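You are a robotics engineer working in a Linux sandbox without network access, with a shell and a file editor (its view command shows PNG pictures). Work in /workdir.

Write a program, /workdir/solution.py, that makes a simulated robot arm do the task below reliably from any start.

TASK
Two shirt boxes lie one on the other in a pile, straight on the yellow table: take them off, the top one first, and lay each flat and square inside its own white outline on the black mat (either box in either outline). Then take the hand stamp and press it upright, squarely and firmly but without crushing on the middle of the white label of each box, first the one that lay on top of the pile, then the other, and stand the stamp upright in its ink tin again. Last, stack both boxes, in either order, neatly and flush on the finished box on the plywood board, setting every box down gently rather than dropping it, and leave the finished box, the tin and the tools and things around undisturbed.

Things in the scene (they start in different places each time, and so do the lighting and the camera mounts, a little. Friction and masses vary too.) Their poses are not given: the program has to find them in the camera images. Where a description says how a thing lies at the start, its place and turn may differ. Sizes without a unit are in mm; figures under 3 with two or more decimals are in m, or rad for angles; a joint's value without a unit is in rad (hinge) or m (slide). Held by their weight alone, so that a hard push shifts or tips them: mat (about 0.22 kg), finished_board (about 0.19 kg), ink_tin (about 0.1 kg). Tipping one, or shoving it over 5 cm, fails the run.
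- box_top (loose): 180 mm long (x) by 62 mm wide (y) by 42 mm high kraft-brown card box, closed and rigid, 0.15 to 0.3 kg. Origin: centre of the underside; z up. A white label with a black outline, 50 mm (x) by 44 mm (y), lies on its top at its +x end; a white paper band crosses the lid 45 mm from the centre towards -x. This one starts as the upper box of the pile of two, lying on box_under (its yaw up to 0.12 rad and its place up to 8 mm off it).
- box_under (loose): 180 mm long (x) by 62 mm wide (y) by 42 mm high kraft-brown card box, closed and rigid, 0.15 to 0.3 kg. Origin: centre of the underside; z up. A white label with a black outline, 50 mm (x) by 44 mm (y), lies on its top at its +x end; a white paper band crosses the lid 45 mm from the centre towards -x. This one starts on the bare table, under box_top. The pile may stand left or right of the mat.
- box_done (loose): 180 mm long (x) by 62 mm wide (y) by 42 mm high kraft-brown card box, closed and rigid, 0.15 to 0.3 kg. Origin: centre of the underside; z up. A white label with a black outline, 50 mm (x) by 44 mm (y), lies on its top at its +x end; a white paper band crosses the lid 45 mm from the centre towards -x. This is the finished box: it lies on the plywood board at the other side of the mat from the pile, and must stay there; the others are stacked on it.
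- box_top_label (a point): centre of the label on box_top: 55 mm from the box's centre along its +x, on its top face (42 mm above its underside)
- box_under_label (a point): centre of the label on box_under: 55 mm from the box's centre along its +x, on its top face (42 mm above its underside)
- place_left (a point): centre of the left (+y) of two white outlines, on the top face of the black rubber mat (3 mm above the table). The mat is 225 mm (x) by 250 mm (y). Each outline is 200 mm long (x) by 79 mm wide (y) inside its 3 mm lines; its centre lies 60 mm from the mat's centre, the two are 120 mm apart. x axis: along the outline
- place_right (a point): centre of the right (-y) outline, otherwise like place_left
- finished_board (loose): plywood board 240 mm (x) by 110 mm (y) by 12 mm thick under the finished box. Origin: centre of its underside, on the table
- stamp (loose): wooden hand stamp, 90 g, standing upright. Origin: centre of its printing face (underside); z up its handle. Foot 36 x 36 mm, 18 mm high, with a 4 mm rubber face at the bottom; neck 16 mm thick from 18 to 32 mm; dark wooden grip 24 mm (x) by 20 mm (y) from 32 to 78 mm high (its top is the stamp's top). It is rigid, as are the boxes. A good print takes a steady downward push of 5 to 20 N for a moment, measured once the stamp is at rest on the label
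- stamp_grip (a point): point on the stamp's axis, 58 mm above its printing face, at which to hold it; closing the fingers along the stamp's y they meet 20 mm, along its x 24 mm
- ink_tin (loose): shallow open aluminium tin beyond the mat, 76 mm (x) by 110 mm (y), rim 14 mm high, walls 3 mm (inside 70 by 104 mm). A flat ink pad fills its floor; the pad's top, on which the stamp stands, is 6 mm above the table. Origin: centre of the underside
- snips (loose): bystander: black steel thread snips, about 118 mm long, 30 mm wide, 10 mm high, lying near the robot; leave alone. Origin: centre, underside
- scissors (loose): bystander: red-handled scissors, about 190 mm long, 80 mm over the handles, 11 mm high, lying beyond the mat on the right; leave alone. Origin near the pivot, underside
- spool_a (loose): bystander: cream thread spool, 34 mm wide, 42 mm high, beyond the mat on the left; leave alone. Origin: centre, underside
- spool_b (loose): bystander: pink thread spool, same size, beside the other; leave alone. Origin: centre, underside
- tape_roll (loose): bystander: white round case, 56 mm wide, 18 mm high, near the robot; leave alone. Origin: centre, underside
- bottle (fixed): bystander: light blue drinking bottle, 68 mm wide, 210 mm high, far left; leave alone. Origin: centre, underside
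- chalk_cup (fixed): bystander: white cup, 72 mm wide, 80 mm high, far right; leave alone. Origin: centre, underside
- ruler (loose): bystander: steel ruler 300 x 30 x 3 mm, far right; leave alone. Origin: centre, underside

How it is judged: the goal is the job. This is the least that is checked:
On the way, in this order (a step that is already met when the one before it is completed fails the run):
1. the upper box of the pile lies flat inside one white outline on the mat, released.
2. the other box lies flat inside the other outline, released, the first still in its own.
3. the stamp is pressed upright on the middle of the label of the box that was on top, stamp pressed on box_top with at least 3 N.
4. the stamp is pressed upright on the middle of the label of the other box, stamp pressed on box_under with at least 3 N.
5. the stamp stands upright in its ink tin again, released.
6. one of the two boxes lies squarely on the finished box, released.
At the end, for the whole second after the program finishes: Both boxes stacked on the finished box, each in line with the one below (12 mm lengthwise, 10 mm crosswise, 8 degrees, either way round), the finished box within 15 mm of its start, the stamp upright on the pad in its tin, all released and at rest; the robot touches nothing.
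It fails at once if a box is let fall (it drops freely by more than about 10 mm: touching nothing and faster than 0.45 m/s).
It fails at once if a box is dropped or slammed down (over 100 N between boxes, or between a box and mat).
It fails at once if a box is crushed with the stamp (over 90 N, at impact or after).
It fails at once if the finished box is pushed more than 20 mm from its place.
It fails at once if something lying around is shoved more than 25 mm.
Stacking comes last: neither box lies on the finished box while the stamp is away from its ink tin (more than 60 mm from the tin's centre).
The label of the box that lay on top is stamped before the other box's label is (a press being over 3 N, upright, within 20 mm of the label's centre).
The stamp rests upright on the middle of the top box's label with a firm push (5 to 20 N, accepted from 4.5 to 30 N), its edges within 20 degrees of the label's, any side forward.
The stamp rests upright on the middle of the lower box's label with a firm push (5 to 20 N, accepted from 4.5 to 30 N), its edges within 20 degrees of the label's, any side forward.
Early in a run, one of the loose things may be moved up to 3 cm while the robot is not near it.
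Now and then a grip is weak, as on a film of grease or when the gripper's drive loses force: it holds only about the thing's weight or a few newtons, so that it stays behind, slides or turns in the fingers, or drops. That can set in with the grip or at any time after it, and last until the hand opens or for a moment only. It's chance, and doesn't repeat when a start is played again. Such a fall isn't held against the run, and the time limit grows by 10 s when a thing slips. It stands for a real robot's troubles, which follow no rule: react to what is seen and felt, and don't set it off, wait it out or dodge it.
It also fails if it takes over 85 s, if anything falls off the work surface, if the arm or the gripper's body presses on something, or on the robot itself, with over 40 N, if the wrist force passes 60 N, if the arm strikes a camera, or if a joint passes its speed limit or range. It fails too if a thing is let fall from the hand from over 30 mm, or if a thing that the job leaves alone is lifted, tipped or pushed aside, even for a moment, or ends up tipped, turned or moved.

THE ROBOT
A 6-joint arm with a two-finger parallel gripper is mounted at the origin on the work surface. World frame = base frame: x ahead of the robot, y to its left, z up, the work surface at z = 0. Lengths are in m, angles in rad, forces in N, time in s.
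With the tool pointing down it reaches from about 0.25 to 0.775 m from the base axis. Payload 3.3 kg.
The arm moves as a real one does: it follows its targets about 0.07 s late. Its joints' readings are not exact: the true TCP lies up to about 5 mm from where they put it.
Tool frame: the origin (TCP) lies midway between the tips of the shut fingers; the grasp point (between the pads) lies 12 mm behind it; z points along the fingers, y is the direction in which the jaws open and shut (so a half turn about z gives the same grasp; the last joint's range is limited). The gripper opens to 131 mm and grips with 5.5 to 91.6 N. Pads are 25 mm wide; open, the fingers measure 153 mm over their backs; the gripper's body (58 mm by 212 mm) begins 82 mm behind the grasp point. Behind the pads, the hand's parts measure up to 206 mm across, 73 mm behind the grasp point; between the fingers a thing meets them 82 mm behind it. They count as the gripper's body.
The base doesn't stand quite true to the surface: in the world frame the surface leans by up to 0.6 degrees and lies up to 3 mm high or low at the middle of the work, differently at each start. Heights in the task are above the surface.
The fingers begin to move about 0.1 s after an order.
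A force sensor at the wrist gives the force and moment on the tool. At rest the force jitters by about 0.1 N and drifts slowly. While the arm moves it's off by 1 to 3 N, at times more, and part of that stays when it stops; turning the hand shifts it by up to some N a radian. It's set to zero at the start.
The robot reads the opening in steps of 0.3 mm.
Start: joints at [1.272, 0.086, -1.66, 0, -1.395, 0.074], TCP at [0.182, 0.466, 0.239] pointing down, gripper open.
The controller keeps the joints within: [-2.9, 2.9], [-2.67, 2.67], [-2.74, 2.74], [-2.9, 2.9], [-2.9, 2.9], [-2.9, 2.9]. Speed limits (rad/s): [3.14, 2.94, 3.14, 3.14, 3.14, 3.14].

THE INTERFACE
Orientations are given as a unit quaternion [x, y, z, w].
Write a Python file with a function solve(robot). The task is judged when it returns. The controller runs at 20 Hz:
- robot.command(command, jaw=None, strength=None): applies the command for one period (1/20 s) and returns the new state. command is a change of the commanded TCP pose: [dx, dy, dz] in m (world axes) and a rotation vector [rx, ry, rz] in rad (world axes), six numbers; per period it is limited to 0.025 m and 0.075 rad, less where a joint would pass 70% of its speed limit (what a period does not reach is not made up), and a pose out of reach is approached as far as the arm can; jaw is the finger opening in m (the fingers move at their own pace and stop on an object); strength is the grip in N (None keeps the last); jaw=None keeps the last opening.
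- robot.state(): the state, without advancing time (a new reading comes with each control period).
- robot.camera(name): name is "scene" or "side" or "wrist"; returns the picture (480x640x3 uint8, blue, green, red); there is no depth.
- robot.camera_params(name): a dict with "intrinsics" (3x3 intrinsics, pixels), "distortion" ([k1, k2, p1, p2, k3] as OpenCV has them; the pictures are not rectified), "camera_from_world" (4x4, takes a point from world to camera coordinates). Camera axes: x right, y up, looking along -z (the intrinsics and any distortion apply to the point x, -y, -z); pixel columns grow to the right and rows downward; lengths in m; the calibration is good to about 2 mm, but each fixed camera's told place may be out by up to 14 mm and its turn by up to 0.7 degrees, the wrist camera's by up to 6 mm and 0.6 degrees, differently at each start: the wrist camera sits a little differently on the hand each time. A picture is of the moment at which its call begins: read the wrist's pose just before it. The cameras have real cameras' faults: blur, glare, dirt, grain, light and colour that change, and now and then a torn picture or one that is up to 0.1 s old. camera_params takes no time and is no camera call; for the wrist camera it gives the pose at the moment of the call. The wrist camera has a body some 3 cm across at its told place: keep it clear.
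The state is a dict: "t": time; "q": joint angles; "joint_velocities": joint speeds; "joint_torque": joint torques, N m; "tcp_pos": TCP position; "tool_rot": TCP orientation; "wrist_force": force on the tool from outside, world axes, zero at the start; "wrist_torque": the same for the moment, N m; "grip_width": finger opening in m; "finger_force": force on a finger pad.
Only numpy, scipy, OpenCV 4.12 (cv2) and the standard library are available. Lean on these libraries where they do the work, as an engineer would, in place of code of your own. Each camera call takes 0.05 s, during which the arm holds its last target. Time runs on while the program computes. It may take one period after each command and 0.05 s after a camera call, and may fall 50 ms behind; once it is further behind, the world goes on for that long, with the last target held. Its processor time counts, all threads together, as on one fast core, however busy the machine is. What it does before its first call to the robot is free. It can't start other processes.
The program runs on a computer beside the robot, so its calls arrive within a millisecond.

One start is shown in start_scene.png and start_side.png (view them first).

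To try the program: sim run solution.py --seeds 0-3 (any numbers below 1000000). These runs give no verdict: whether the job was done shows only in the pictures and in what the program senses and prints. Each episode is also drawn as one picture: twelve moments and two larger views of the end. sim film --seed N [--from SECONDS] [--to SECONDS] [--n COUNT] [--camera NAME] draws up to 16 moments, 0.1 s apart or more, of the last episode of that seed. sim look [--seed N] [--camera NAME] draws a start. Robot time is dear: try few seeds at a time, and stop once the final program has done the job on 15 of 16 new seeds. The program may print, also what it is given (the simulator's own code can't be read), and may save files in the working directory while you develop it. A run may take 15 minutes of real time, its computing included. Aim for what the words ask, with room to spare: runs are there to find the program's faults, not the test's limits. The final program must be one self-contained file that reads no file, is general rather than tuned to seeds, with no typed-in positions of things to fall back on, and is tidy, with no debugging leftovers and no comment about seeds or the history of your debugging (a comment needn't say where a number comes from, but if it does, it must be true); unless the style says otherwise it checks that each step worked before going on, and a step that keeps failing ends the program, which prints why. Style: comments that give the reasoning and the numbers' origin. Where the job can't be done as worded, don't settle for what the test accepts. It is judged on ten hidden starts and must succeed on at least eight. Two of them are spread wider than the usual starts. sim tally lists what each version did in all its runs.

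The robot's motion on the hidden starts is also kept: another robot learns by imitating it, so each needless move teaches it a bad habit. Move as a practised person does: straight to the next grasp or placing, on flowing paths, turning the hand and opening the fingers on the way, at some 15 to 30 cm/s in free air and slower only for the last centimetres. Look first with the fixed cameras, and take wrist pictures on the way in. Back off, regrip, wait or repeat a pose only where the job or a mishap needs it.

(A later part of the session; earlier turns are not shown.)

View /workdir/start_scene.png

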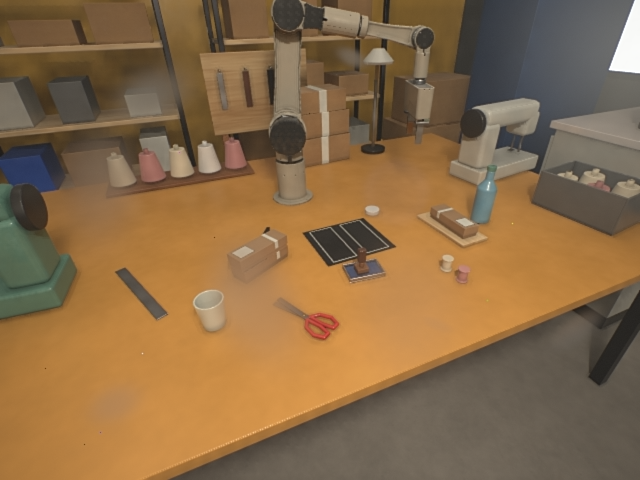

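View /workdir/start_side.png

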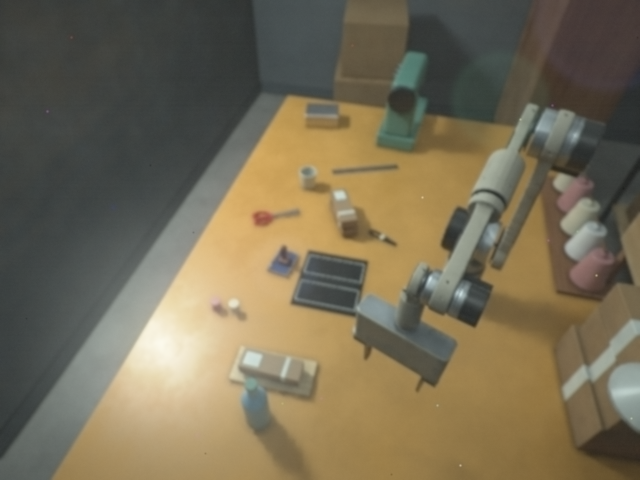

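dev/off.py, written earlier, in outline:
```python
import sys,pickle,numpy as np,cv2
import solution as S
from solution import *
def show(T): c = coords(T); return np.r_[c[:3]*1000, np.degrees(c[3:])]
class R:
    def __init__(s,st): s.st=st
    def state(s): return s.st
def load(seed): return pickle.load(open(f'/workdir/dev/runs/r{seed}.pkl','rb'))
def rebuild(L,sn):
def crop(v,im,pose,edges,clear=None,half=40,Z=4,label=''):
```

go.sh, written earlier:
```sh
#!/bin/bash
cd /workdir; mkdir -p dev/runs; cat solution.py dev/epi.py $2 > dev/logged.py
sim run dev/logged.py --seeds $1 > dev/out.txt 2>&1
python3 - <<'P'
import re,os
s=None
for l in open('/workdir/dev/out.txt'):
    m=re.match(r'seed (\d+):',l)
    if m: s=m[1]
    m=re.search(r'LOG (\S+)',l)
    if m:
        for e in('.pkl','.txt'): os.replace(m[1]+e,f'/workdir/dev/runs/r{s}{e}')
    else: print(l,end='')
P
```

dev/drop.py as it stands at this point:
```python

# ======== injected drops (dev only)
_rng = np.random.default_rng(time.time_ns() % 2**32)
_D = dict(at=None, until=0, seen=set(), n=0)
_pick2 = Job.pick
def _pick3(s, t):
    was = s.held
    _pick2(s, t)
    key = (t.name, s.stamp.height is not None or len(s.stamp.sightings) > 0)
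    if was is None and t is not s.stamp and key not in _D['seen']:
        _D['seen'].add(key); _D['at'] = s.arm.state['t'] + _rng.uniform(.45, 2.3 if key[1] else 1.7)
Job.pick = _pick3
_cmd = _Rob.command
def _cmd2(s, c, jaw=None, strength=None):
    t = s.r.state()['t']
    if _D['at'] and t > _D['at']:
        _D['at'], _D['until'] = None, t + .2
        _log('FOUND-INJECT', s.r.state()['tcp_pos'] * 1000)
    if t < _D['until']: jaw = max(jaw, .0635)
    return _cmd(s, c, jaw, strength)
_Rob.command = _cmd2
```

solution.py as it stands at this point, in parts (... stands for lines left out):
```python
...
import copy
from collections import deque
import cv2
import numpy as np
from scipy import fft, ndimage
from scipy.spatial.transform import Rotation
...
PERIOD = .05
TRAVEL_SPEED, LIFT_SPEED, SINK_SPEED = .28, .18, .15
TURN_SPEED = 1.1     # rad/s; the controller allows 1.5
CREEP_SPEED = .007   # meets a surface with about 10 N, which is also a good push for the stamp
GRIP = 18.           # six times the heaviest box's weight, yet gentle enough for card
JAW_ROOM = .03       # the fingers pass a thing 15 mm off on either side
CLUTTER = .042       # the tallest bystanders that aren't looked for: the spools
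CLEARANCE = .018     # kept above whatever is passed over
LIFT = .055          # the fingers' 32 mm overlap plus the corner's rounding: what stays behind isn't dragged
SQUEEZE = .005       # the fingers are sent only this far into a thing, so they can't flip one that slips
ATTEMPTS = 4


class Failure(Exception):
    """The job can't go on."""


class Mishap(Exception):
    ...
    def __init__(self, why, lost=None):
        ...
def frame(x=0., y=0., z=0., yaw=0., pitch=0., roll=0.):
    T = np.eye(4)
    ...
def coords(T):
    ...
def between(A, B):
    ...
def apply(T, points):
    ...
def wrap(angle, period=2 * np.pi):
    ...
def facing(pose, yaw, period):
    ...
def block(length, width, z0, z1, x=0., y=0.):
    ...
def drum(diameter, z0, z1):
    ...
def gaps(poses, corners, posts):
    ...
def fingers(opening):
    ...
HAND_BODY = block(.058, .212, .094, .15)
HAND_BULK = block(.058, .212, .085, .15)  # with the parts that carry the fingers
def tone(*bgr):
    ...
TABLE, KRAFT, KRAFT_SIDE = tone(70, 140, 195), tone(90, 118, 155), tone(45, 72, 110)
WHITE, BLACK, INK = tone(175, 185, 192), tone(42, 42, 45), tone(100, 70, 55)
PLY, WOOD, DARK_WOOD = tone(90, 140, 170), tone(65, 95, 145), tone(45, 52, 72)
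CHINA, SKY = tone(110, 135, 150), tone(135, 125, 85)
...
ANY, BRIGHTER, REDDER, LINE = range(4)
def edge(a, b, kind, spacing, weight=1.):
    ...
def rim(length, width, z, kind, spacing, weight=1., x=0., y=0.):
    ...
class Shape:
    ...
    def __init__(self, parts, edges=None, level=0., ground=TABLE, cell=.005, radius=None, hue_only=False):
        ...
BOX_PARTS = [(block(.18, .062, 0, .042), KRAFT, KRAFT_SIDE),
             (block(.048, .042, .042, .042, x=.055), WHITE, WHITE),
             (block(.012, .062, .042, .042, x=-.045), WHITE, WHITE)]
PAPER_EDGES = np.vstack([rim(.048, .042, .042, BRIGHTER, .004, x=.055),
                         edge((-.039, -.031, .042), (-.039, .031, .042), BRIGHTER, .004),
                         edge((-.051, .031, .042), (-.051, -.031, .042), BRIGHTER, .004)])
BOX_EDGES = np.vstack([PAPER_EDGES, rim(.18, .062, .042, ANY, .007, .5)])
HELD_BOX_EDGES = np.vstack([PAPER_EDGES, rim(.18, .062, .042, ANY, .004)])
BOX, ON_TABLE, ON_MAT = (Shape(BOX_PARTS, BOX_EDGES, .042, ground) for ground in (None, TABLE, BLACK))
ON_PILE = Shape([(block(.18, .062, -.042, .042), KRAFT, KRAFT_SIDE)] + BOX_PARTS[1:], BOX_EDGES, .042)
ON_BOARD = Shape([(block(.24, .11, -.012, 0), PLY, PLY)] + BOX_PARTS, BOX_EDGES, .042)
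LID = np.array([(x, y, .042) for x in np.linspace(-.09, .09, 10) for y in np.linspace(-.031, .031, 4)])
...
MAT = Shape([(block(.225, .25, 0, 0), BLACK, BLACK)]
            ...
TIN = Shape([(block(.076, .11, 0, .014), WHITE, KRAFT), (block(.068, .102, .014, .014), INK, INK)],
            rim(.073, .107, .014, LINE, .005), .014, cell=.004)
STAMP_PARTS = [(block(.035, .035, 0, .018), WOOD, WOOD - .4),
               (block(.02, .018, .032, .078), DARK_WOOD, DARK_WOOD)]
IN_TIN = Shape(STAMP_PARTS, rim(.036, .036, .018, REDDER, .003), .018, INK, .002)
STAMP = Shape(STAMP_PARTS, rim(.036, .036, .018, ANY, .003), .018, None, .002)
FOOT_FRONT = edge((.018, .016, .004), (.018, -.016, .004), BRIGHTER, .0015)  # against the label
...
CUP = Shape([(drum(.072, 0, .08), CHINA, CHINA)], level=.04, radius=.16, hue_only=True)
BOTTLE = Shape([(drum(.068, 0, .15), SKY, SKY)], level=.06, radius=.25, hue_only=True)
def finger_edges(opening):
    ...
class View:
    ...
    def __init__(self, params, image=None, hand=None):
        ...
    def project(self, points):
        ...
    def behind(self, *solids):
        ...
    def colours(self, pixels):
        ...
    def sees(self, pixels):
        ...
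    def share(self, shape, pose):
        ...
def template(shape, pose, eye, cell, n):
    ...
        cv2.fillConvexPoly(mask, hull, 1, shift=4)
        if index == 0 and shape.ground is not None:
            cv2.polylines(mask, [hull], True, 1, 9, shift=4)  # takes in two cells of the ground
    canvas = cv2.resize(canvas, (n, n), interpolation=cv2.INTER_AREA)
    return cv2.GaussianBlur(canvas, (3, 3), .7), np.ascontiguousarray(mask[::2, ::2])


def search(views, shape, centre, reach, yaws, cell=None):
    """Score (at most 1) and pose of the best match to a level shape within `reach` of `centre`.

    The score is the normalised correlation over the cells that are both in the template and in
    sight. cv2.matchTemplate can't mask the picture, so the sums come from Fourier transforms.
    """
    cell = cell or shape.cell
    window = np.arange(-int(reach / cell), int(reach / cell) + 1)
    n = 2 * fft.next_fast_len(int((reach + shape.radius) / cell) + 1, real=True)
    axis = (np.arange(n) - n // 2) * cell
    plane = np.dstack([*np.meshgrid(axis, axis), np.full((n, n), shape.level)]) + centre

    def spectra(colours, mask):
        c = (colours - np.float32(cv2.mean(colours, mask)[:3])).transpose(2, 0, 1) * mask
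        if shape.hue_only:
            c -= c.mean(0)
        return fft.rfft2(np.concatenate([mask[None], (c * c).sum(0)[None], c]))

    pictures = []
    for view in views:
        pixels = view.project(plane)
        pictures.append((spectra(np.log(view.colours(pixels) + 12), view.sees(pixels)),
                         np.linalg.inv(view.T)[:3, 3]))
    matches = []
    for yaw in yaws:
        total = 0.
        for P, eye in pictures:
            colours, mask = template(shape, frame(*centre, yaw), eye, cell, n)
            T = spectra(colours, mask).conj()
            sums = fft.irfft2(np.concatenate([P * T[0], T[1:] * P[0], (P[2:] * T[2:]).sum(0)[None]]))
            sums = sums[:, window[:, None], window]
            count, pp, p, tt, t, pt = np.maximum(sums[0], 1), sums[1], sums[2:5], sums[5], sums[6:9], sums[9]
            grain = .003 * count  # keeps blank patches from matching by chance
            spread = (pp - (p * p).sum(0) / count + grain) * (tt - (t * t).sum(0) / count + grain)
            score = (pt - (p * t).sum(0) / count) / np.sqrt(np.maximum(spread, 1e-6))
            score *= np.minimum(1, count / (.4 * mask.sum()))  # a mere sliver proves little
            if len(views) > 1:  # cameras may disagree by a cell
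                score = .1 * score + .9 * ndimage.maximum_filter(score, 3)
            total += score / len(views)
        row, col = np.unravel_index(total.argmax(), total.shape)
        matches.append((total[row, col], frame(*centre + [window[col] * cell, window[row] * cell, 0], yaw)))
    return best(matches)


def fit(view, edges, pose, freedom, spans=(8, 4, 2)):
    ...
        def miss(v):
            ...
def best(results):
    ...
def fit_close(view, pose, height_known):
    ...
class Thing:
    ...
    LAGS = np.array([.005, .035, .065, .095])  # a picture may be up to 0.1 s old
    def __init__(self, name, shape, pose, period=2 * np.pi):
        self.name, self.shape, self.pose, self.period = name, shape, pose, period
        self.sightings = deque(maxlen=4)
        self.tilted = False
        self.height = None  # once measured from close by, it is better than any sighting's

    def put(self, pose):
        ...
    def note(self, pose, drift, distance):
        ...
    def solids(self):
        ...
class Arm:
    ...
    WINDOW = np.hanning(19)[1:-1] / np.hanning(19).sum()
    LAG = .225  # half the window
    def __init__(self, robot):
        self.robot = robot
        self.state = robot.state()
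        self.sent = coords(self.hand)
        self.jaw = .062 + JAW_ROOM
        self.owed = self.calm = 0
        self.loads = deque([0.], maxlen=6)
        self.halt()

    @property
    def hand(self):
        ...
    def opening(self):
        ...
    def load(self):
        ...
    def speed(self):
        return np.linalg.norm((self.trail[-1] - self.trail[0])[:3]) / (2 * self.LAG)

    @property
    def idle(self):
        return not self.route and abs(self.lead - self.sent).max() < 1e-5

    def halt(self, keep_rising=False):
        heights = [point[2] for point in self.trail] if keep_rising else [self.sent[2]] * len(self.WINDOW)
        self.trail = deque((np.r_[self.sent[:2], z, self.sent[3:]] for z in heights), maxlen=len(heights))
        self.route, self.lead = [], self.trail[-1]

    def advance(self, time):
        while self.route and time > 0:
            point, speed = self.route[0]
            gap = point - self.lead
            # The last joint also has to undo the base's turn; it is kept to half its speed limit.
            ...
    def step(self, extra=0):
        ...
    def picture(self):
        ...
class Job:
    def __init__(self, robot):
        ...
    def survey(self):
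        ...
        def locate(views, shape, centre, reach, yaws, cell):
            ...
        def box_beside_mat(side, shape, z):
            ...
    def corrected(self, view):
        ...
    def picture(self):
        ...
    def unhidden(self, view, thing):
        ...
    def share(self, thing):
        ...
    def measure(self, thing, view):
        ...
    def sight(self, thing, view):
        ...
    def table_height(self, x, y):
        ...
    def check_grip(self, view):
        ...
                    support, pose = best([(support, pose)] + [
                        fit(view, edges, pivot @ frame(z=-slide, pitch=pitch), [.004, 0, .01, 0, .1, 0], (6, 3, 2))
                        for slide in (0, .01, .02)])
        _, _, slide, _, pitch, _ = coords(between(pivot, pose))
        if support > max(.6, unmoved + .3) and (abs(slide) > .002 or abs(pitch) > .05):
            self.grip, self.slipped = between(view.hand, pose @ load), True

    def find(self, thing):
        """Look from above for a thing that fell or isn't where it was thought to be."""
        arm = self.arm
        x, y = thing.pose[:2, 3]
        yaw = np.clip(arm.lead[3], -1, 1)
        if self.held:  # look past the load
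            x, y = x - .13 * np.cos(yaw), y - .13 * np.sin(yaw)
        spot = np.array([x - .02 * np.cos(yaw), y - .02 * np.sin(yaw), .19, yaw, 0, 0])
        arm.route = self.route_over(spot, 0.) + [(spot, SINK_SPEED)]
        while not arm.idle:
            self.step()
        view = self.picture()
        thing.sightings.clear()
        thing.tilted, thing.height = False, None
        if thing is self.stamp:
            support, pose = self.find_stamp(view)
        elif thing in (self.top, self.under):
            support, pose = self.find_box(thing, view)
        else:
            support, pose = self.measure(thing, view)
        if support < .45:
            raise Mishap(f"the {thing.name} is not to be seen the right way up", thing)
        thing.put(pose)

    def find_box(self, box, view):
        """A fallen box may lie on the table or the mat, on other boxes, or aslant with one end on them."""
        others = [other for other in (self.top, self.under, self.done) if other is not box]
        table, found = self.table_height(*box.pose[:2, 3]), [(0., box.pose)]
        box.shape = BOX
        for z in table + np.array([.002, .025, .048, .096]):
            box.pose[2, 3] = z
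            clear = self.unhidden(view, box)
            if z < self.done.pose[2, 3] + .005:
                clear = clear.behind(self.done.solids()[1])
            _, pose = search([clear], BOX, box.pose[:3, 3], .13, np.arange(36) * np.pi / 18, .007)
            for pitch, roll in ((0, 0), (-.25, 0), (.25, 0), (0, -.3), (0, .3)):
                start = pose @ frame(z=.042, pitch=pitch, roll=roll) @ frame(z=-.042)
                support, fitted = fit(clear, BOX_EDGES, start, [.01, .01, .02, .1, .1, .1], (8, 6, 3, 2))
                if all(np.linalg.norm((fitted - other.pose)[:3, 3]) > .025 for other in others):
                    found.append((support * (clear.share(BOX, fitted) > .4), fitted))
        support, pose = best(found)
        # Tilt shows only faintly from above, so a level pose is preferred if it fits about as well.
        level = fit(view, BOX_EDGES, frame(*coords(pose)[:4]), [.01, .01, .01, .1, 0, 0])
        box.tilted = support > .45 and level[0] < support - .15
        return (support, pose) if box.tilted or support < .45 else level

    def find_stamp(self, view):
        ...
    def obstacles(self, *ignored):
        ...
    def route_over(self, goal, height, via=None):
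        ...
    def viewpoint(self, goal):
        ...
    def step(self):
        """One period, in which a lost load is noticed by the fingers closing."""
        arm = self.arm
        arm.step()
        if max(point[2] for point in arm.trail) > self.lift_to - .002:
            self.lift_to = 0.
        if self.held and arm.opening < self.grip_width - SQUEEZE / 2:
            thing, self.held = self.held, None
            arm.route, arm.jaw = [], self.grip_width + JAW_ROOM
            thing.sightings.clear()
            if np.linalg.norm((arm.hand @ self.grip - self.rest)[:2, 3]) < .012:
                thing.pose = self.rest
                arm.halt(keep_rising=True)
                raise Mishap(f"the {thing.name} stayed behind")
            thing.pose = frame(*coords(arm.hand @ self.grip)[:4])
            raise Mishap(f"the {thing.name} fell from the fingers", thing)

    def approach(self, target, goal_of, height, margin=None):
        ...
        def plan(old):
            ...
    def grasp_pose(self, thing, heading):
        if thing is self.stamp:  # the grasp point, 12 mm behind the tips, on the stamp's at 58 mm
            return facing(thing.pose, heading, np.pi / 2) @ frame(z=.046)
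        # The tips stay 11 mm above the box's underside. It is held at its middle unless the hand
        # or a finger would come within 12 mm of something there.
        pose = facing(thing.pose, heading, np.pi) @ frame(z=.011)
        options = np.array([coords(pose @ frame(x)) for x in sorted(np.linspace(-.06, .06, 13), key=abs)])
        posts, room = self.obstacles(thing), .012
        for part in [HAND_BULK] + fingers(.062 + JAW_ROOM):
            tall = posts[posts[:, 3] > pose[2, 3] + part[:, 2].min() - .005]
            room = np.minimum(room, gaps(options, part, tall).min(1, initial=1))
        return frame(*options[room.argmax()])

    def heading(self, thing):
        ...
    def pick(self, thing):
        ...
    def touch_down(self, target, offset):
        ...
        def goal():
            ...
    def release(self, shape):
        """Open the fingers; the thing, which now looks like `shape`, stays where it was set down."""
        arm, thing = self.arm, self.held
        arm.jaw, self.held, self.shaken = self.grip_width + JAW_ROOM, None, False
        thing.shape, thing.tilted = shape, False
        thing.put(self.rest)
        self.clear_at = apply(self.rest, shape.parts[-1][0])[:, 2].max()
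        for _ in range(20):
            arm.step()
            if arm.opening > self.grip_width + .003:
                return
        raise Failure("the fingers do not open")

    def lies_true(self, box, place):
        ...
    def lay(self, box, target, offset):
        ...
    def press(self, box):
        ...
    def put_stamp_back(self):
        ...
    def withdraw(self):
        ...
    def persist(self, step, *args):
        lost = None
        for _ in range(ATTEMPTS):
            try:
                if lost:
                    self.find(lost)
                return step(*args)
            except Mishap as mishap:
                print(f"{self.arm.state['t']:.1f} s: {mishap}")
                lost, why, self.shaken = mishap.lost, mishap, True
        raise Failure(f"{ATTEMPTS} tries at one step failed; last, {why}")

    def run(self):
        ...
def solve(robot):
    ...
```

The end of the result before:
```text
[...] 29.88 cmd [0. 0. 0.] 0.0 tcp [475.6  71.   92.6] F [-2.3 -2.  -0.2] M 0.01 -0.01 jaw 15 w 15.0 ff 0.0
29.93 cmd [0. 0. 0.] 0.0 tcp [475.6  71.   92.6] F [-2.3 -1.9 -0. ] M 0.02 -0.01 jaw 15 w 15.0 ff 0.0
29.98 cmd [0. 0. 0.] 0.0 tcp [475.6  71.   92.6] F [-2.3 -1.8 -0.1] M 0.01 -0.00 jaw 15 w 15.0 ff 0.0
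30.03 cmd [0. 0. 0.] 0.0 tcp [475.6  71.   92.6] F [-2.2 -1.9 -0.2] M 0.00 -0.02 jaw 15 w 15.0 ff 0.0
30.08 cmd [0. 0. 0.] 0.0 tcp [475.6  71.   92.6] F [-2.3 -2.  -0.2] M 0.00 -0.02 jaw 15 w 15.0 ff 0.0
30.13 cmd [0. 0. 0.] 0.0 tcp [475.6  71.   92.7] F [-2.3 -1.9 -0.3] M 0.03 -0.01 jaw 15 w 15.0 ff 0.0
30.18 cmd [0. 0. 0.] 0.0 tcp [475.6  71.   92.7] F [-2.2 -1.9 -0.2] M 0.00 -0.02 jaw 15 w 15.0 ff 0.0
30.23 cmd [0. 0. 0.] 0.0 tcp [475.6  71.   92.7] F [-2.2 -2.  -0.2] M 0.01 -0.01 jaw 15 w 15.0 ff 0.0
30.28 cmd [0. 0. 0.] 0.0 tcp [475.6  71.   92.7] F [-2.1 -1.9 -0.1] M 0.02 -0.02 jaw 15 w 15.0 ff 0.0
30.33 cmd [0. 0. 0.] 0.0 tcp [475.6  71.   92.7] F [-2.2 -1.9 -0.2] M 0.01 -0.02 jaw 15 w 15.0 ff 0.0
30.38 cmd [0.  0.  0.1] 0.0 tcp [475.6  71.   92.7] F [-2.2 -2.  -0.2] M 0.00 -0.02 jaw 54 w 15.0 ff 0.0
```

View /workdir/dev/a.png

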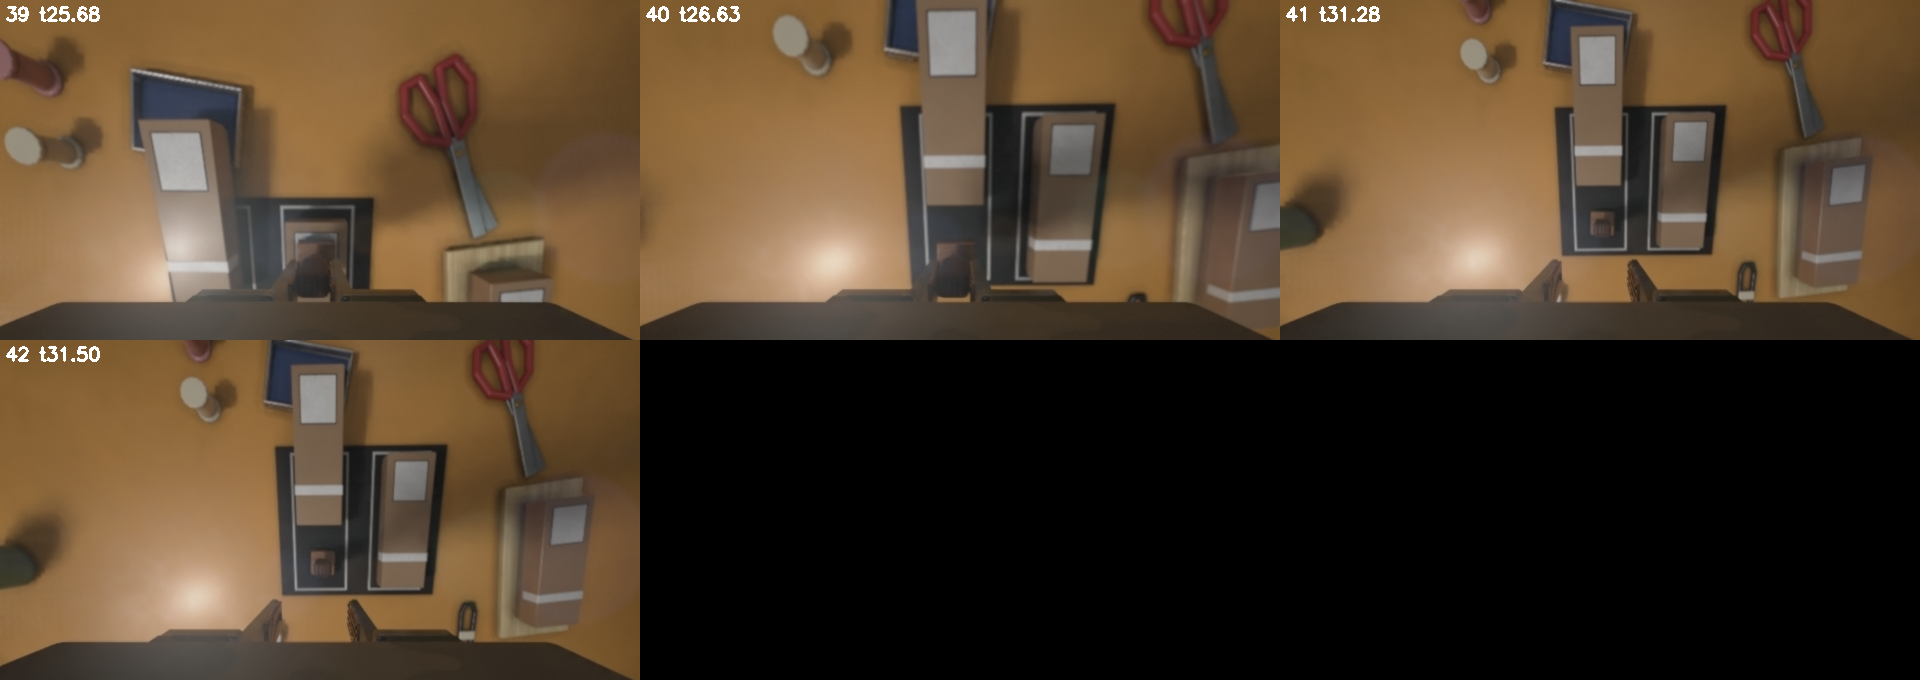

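```bash
cd /workdir/dev && cat > t11.py <<'E'
from off import *
import re,time
# re-run the finders on every picture that find() took
def cases(seed):
    L=load(seed); pic=None; out=[]
    for e in L['ev']:
        m=re.search(r'PIC (\d+)',e)
        if m: pic=int(m[1])
        m=re.search(r'FOUND (top box|lower box|stamp)|MISHAP in find the (top box|lower box|stamp)',e)
        if m: out.append((pic,{'top box':'top','lower box':'under','stamp':'stamp'}[m[1] or m[2]],e))
    return L,out
ims=[]
for seed in sys.argv[1:]:
    L,cs=cases(seed)
    for pic,who,e in cs:
        sn=dict([s for s in L['snap'] if s['pic']<=pic][-1]); sn.update(pic=pic,who=who,held=[])
        sn['hand']=Job(R(L['pics'][pic][1])).arm.hand
        j,t,v,im=rebuild(L,sn); t.sightings.clear(); t.tilted=False
        t.pose=v.hand@frame(float(sys.argv[0] and (.02 if 'old' in seed else .07)),0,-.19)
        t0=time.time(); sup,pose=j.find_stamp(v) if who=='stamp' else j.find_box(t,v)
        print(seed,pic,who,'%.2f'%sup,show(pose),t.tilted,'%.2fs'%(time.time()-t0),'|',e[:90])
        ims.append(crop(v,im,pose,t.shape.edges,half=110,Z=2,label=f'{seed}/{pic} {sup:.2f}'))
sheet(ims,4)
E
for s in 7 8 9; do cp runs/r$s.pkl runs/rold$s.pkl; done
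python3 t11.py old7 old8 old9
python3 - <<'E'
import sys; sys.argv=['x']
from off import *
L=load('old8'); pic=22
sn=dict([s for s in L['snap'] if s['pic']<=pic][-1]); sn.update(pic=pic,who='under',held=[]); sn['hand']=Job(R(L['pics'][pic][1])).arm.hand
j,t,v,im=rebuild(L,sn); print(show(t.pose))
for z in (.002,.025,.048):
    t.pose[2,3]=z; c=j.unhidden(v,t)
    sc,p=search([c],BOX,t.pose[:3,3],.13,np.arange(36)*np.pi/18,.007); print(z,sc,show(p))
    for fr in ([.01,.01,.02,.1,.1,.1],[.01,.01,.01,.1,0,0]):
        s,q=fit(c,BOX_EDGES,p,fr,(8,6,3,2)); print('   ',s,show(q))
E
```

```text
old7 8 top 0.97 [ 421.6 -214.6    1.3  -23.9    0.     0. ] False 0.81s | 7.95 FOUND top box [ 421.6 -214.6    1.3  -23.8    0.     0. ]
old7 19 under 0.84 [ 452.  -327.2   -0.9  -46.1    0.     0. ] False 0.53s | 17.65 FOUND lower box [ 452.  -327.3   -1.   -46.1    0.     0. ]
old7 41 top 0.98 [462.6  99.3   4.   26.1   0.    0. ] False 0.55s | 36.67 FOUND top box [462.6  99.3   4.   26.1   0.    0. ]
old8 19 under 0.99 [396.3 158.7   1.9 -35.1   0.    0. ] False 0.47s | 15.60 FOUND lower box [396.3 158.7   1.9 -35.1   0.    0. ]
old8 22 under 0.36 [312.5 144.2  32.8 -22.6 -14.4  -1.7] False 0.56s | 18.26 MISHAP in find the lower box is not to be seen the right way up
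old8 23 under 0.38 [313.  143.9  33.9 -22.5 -14.9  -1.7] False 0.50s | 18.62 MISHAP in find the lower box is not to be seen the right way up
old9 21 under 0.88 [ 442.9   65.5    1.9 -178.3    0.     0. ] False 0.49s | 15.63 FOUND lower box [ 442.9   65.5    1.9 -178.3    0.     0. ]
old9 41 stamp 0.14 [709.9  76.1   4.6  51.8   0.    0. ] False 0.14s | 31.40 MISHAP in find the stamp is not to be seen the right way up
old9 42 stamp 0.14 [709.9  76.3   4.6  53.    0.    0. ] False 0.14s | 31.61 MISHAP in find the stamp is not to be seen the right way up
[396.3 158.7   1.9 -35.1  -0.    0. ]
0.002 0.8104125 [284.3 137.7   2.  -10.    0.    0. ]
    0.15714285714285714 [294.5 141.8  20.7 -16.2  -1.7  -3.2]
    0.15942028985507245 [291.8 144.4  13.7 -16.6   0.    0. ]
0.025 0.7569966 [291.3 137.7  25.  -10.    0.    0. ]
    0.18571428571428572 [296.8 141.7  23.5 -16.3  -3.3  -2.5]
    0.18840579710144928 [294.1 143.6  23.7 -15.5   0.    0. ]
0.048 0.68525773 [298.3 144.7  48.  -20.    0.    0. ]
    0.2608695652173913 [302.4 147.8  25.5 -23.7  -6.4  -2. ]
    0.2608695652173913 [298.3 151.6  31.8 -24.2   0.    0. ]
```

```bash
cd /workdir && python3 - <<'E'
s=open('solution.py').read()
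def rep(a,b,n=1):
    global s
    assert s.count(a)==n,(s.count(a),a)
    s=s.replace(a,b)
rep("def search(views, shape, centre, reach, yaws, cell=None):","def search(views, shape, centre, reach, yaws, cell=None, share=.4):")
rep('''    sight. cv2.matchTemplate can't mask the picture, so the sums come from Fourier transforms.
''','''    sight, less if these are under `share` of the template. cv2.matchTemplate can't mask the picture,
    so the sums come from Fourier transforms.
''')
rep("count / (.4 * mask.sum()))  # a mere sliver proves little","count / (share * mask.sum()))")
rep('''    def halt(self, keep_rising=False):
        heights = [point[2] for point in self.trail] if keep_rising else [self.sent[2]] * len(self.WINDOW)
        self.trail = deque((np.r_[self.sent[:2], z, self.sent[3:]] for z in heights), maxlen=len(heights))
        self.route, self.lead = [], self.trail[-1]
''','''    def halt(self, coast=False):
        """Stop sinking at once, and travelling too unless `coast`; a rise is left to run out."""
        stop = np.full(6, not coast)
        stop[2] = self.trail[-1][2] <= self.trail[0][2]
        self.trail.extend(np.where(stop, self.sent, self.trail))
        self.route, self.lead = [], self.trail[-1]
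''')
rep('''        self.loads = deque([0.], maxlen=6)
        self.halt()
''','''        self.loads = deque([0.], maxlen=6)
        self.route, self.lead = [], self.sent
        self.trail = deque([self.lead] * len(self.WINDOW), maxlen=len(self.WINDOW))
''')
rep('''            arm.route, arm.jaw = [], self.grip_width + JAW_ROOM
            thing.sightings.clear()
            if np.linalg.norm((arm.hand @ self.grip - self.rest)[:2, 3]) < .012:
                thing.pose = self.rest
                arm.halt(keep_rising=True)
''','''            stayed = np.linalg.norm((arm.hand @ self.grip - self.rest)[:2, 3]) < .012
            arm.halt(coast=not stayed)
            arm.jaw = self.grip_width + JAW_ROOM
            thing.sightings.clear()
            if stayed:
                thing.pose = self.rest
''')
rep('''        if self.held:  # look past the load
            x, y = x - .13 * np.cos(yaw), y - .13 * np.sin(yaw)
        spot = np.array([x - .02 * np.cos(yaw), y - .02 * np.sin(yaw), .19, yaw, 0, 0])
''','''        back = .15 if self.held else .07  # or the load, or the hand, would hide the near end
        spot = np.array([x - back * np.cos(yaw), y - back * np.sin(yaw), .19, yaw, 0, 0])
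        spot[:2] *= max(1, .27 / np.linalg.norm(spot[:2]))  # within the arm's reach
''')
rep("np.arange(36) * np.pi / 18, .007)","np.arange(36) * np.pi / 18, .007, .95)")
rep("(clear.share(BOX, fitted) > .4)","(clear.share(BOX, fitted) > .7)")
rep('''        """A fallen box may lie on the table or the mat, on other boxes, or aslant with one end on them."""
''','''        """A fallen box may lie on the table or the mat, on other boxes, or aslant with one end on them.

        Most of it must be in sight: with its label hidden, its mirror image about the band fits as well.
        """
''')
rep("        box.shape = BOX\n","        box.shape, box.fallen = BOX, True\n")
rep("        self.tilted = False\n        self.height","        self.fallen = self.tilted = False\n        self.height")
rep("thing.shape, thing.tilted = shape, False","thing.shape, thing.fallen, thing.tilted = shape, False, False")
rep('''        # The tips stay 11 mm above the box's underside. It is held at its middle unless the hand
        # or a finger would come within 12 mm of something there.
        pose = facing(thing.pose, heading, np.pi) @ frame(z=.011)''','''        # The tips stay 11 mm above a box's underside, or 22 mm if it fell, perhaps beside the 18 mm tape
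        # case. It is held at its middle unless the hand or a finger would come within 12 mm of something.
        pose = facing(thing.pose, heading, np.pi) @ frame(z=.022 if thing.fallen else .011)''')
open('solution.py','w').write(s)
E
cd dev; python3 t11.py old7 old8 old9
```

```text
old7 8 top 0.97 [ 421.6 -214.6    1.3  -23.9    0.     0. ] False 0.87s | 7.95 FOUND top box [ 421.6 -214.6    1.3  -23.8    0.     0. ]
old7 19 under 0.84 [ 452.  -327.2   -0.9  -46.1    0.     0. ] False 0.83s | 17.65 FOUND lower box [ 452.  -327.3   -1.   -46.1    0.     0. ]
old7 41 top 0.98 [462.6  99.3   4.   26.1   0.    0. ] False 0.81s | 36.67 FOUND top box [462.6  99.3   4.   26.1   0.    0. ]
old8 19 under 0.40 [ 483.4  180.5   47.6 -127.2   14.4   -5.6] False 0.89s | 15.60 FOUND lower box [396.3 158.7   1.9 -35.1   0.    0. ]
old8 22 under 0.93 [396.6 159.7   2.8 -35.2   0.    0. ] False 0.98s | 18.26 MISHAP in find the lower box is not to be seen the right way up
old8 23 under 0.96 [396.6 159.8   3.2 -35.2   0.    0. ] False 0.71s | 18.62 MISHAP in find the lower box is not to be seen the right way up
old9 21 under 0.94 [533.4  67.8   3.6   1.6   0.    0. ] False 0.61s | 15.63 FOUND lower box [ 442.9   65.5    1.9 -178.3    0.     0. ]
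old9 41 stamp 0.14 [709.9  76.1   4.6  51.8   0.    0. ] False 0.14s | 31.40 MISHAP in find the stamp is not to be seen the right way up
old9 42 stamp 0.14 [709.9  76.3   4.6  53.    0.    0. ] False 0.14s | 31.61 MISHAP in find the stamp is not to be seen the right way up
```

```bash
cd /workdir && python3 - <<'E'
s=open('solution.py').read()
def rep(a,b,n=1):
    global s
    assert s.count(a)==n,(s.count(a),a)
    s=s.replace(a,b)
rep('''    def find(self, thing):
        """Look from above for a thing that fell or isn't where it was thought to be."""''','''    def find(self, thing, extra):
        """Look from above, `extra` further off than usual, for a thing that fell or isn't where expected."""''')
rep("back = .15 if self.held else .07  #","back = extra + (.15 if self.held else .07)  #")
rep("np.sin(yaw), .19, yaw, 0, 0])","np.sin(yaw), .19 + extra, yaw, 0, 0])")
rep('''        if support < .45:
            raise Mishap(f"the {thing.name} is not to be seen the right''','''        if support < .55:
            raise Mishap(f"the {thing.name} is not to be seen the right''')
rep('''        box.tilted = support > .45 and level[0] < support - .15
        return (support, pose) if box.tilted or support < .45 else level''','''        box.tilted = level[0] < support - .15
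        return (support, pose) if box.tilted or not support else level''')
rep('''        for _ in range(ATTEMPTS):
            try:
                if lost:
                    self.find(lost)''','''        for attempt in range(ATTEMPTS):
            try:
                if lost:
                    self.find(lost, .03 * ((attempt - 1) % 3))''')
rep("ATTEMPTS = 4","ATTEMPTS = 6")
open('solution.py','w').write(s)
E
sed -i 's/None, t + .2/None, t + .14/' dev/drop.py
dev/go.sh 8-11 dev/drop.py 2>&1 | cut -c1-200
```

```text
seed 8: ran (50.93 s, 2.63 s of it while the program computed)
  peaks (forces smoothed over 0.04 s; joint_speed as a share of its limit): {'wrist_N': 8.42, 'joint_speed': 0.54}
  printed:
    4.7 s: the top box fell from the fingers
    16.2 s: the lower box fell from the fingers
    34.5 s: the top box fell from the fingers
    44.4 s: the lower box fell from the fingers
    45.5 s: the lower box is not to be seen the right way up
    46.5 s: the lower box is not to be seen the right way up
    47.3 s: the lower box is not to be seen the right way up
    48.4 s: the lower box is not to be seen the right way up
    49.3 s: the lower box is not to be seen the right way up
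    Stopped: 6 tries at one step failed; last, the lower box is not to be seen the right way up
    4.39 FOUND-INJECT [368.2 278.5 110.7]
    6.28 FOUND top box [361.3 173.5   2.2 -48.2   0.    0. ]
    11.07 TOUCH top box on mat 2.57 rel [ 0.2  0.1 -1.1]
    11.32 LAID top box sup 1.00 [-1.4  1.1 -0.  -0.1]
    15.88 FOUND-INJECT [435.  124.4  72. ]
    17.70 FOUND lower box [462.   72.1   4.4  -9.4   0.    0. ]
    21.20 TOUCH lower box on mat 8.36 rel [0.5 0.4 1.3]
    21.45 LAID lower box sup 0.96 [ 0.9 -0.7 -2.4  0.1]
    21.45 LAID top box sup 0.96 [-0.8  1.1 -0.4 -0.1]
    25.95 TOUCH stamp on top box 8.71 rel [ 0.3  0.2 -0.9]
    26.55 PRESSED top box 8.84
    28.25 TOUCH stamp on lower box 3.55 rel [0.2 0.1 0.9]
    28.85 PRESSED lower box 9.07
    31.10 TOUCH stamp on ink tin 5.82 rel [ 0.2  0.2 -0.3]
    34.10 FOUND-INJECT [ 502.4 -160.3   71.6]
    35.73 FOUND top box [ 502.4 -252.2    3.8  -33.     0.     0. ]
    39.92 TOUCH top box on finished box 2.59 rel [ 0.3 -0.   1.6] plane err 0.77
    40.17 LAID top box sup 0.75 [0.2 0.2 1.6 0.5]
    44.08 FOUND-INJECT [ 478.8 -173.7  102.4]
seed 9: ran (49.25 s, 1.2 s of it while the program computed)
  peaks (forces smoothed over 0.04 s; joint_speed as a share of its limit): {'wrist_N': 10.68, 'joint_speed': 0.32}
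  printed:
    4.8 s: the top box fell from the fingers
    14.4 s: the lower box fell from the fingers
    32.8 s: the top box fell from the fingers
    41.5 s: the lower box fell from the fingers
    4.47 FOUND-INJECT [516.2  99.7  87.6]
    6.21 FOUND top box [509.2  40.7   3.9   1.3   0.    0. ]
    10.21 TOUCH top box on mat 9.44 rel [ 0.1 -0.1 -2.2]
    10.46 LAID top box sup 1.00 [-0.6  0.3 -1.8 -0. ]
    14.06 FOUND-INJECT [522.  274.3  73.1]
    15.85 FOUND lower box [530.9 185.5   1.1  19.4   0.    0. ]
    19.60 TOUCH lower box on mat 6.09 rel [0.1 0.3 0.2]
    19.85 LAID lower box sup 0.82 [-0.3 -1.6  0.2  0.4]
    19.85 LAID top box sup 0.82 [-0.7  0.2 -1.8 -0. ]
    24.15 TOUCH stamp on top box 3.51 rel [0.4 0.2 1.4]
    24.75 PRESSED top box 7.97
    26.70 TOUCH stamp on lower box 3.95 rel [ 0.2  0.2 -1. ]
    27.30 PRESSED lower box 7.22
    29.40 TOUCH stamp on ink tin 5.79 rel [ 0.3 -0.2 -0.2]
    32.45 FOUND-INJECT [525.3 -59.2  71.2]
    32.70   grip sup 0.82 SLIPPED [ -1.8   0.5 -49.7   0.2   4.2   0. ]
    33.92 FOUND top box [ 511.6 -110.     4.1   11.4    0.     0. ]
    37.58 TOUCH top box on finished box 9.34 rel [0.8 0.6 2.9] plane err 1.87
    37.83 LAID top box sup 0.84 [ 0.7  0.7  2.9 -0.2]
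    41.12 FOUND-INJECT [526.8  53.4  72.9]
    42.75 FOUND lower box [521.7  12.5   2.8  12.6   0.    0. ]
    47.10 TOUCH lower box on top box 9.28 rel [ 0.2  0.1 -0.7]
    47.35 LAID lower box sup 0.81 [ 0.1  0.2 -0.7 -0.1]
seed 10: ran (12.89 s, 1.44 s of it while the program computed)
  peaks (forces smoothed over 0.04 s; joint_speed as a share of its limit): {'wrist_N': 4.99, 'joint_speed': 0.24}
  printed:
    6.6 s: the top box fell from the fingers
    7.8 s: the top box is not to be seen the right way up
    8.6 s: the top box is not to be seen the right way up
    9.5 s: the top box is not to be seen the right way up
    10.4 s: the top box is not to be seen the right way up
    11.3 s: the top box is not to be seen the right way up
    Stopped: 6 tries at one step failed; last, the top box is not to be seen the right way up
    6.15 FOUND-INJECT [499.  -39.1 116.5]
seed 11: ran (10.47 s, 1.42 s of it while the program computed)
  peaks (forces smoothed over 0.04 s; joint_speed as a share of its limit): {'wrist_N': 4.41, 'joint_speed': 0.26}
  printed:
    4.3 s: the top box fell from the fingers
    5.3 s: the top box is not to be seen the right way up
    6.2 s: the top box is not to be seen the right way up
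    7.0 s: the top box is not to be seen the right way up
    8.0 s: the top box is not to be seen the right way up
    8.9 s: the top box is not to be seen the right way up
    Stopped: 6 tries at one step failed; last, the top box is not to be seen the right way up
    3.92 FOUND-INJECT [624.3 329.8  97. ]
seed 8 drawn, picture: /workdir/pics/film_40_8.png
seed 9 drawn, picture: /workdir/pics/film_40_9.png
seed 10 drawn, picture: /workdir/pics/film_40_10.png
seed 11 drawn, picture: /workdir/pics/film_40_11.png
4 run
```

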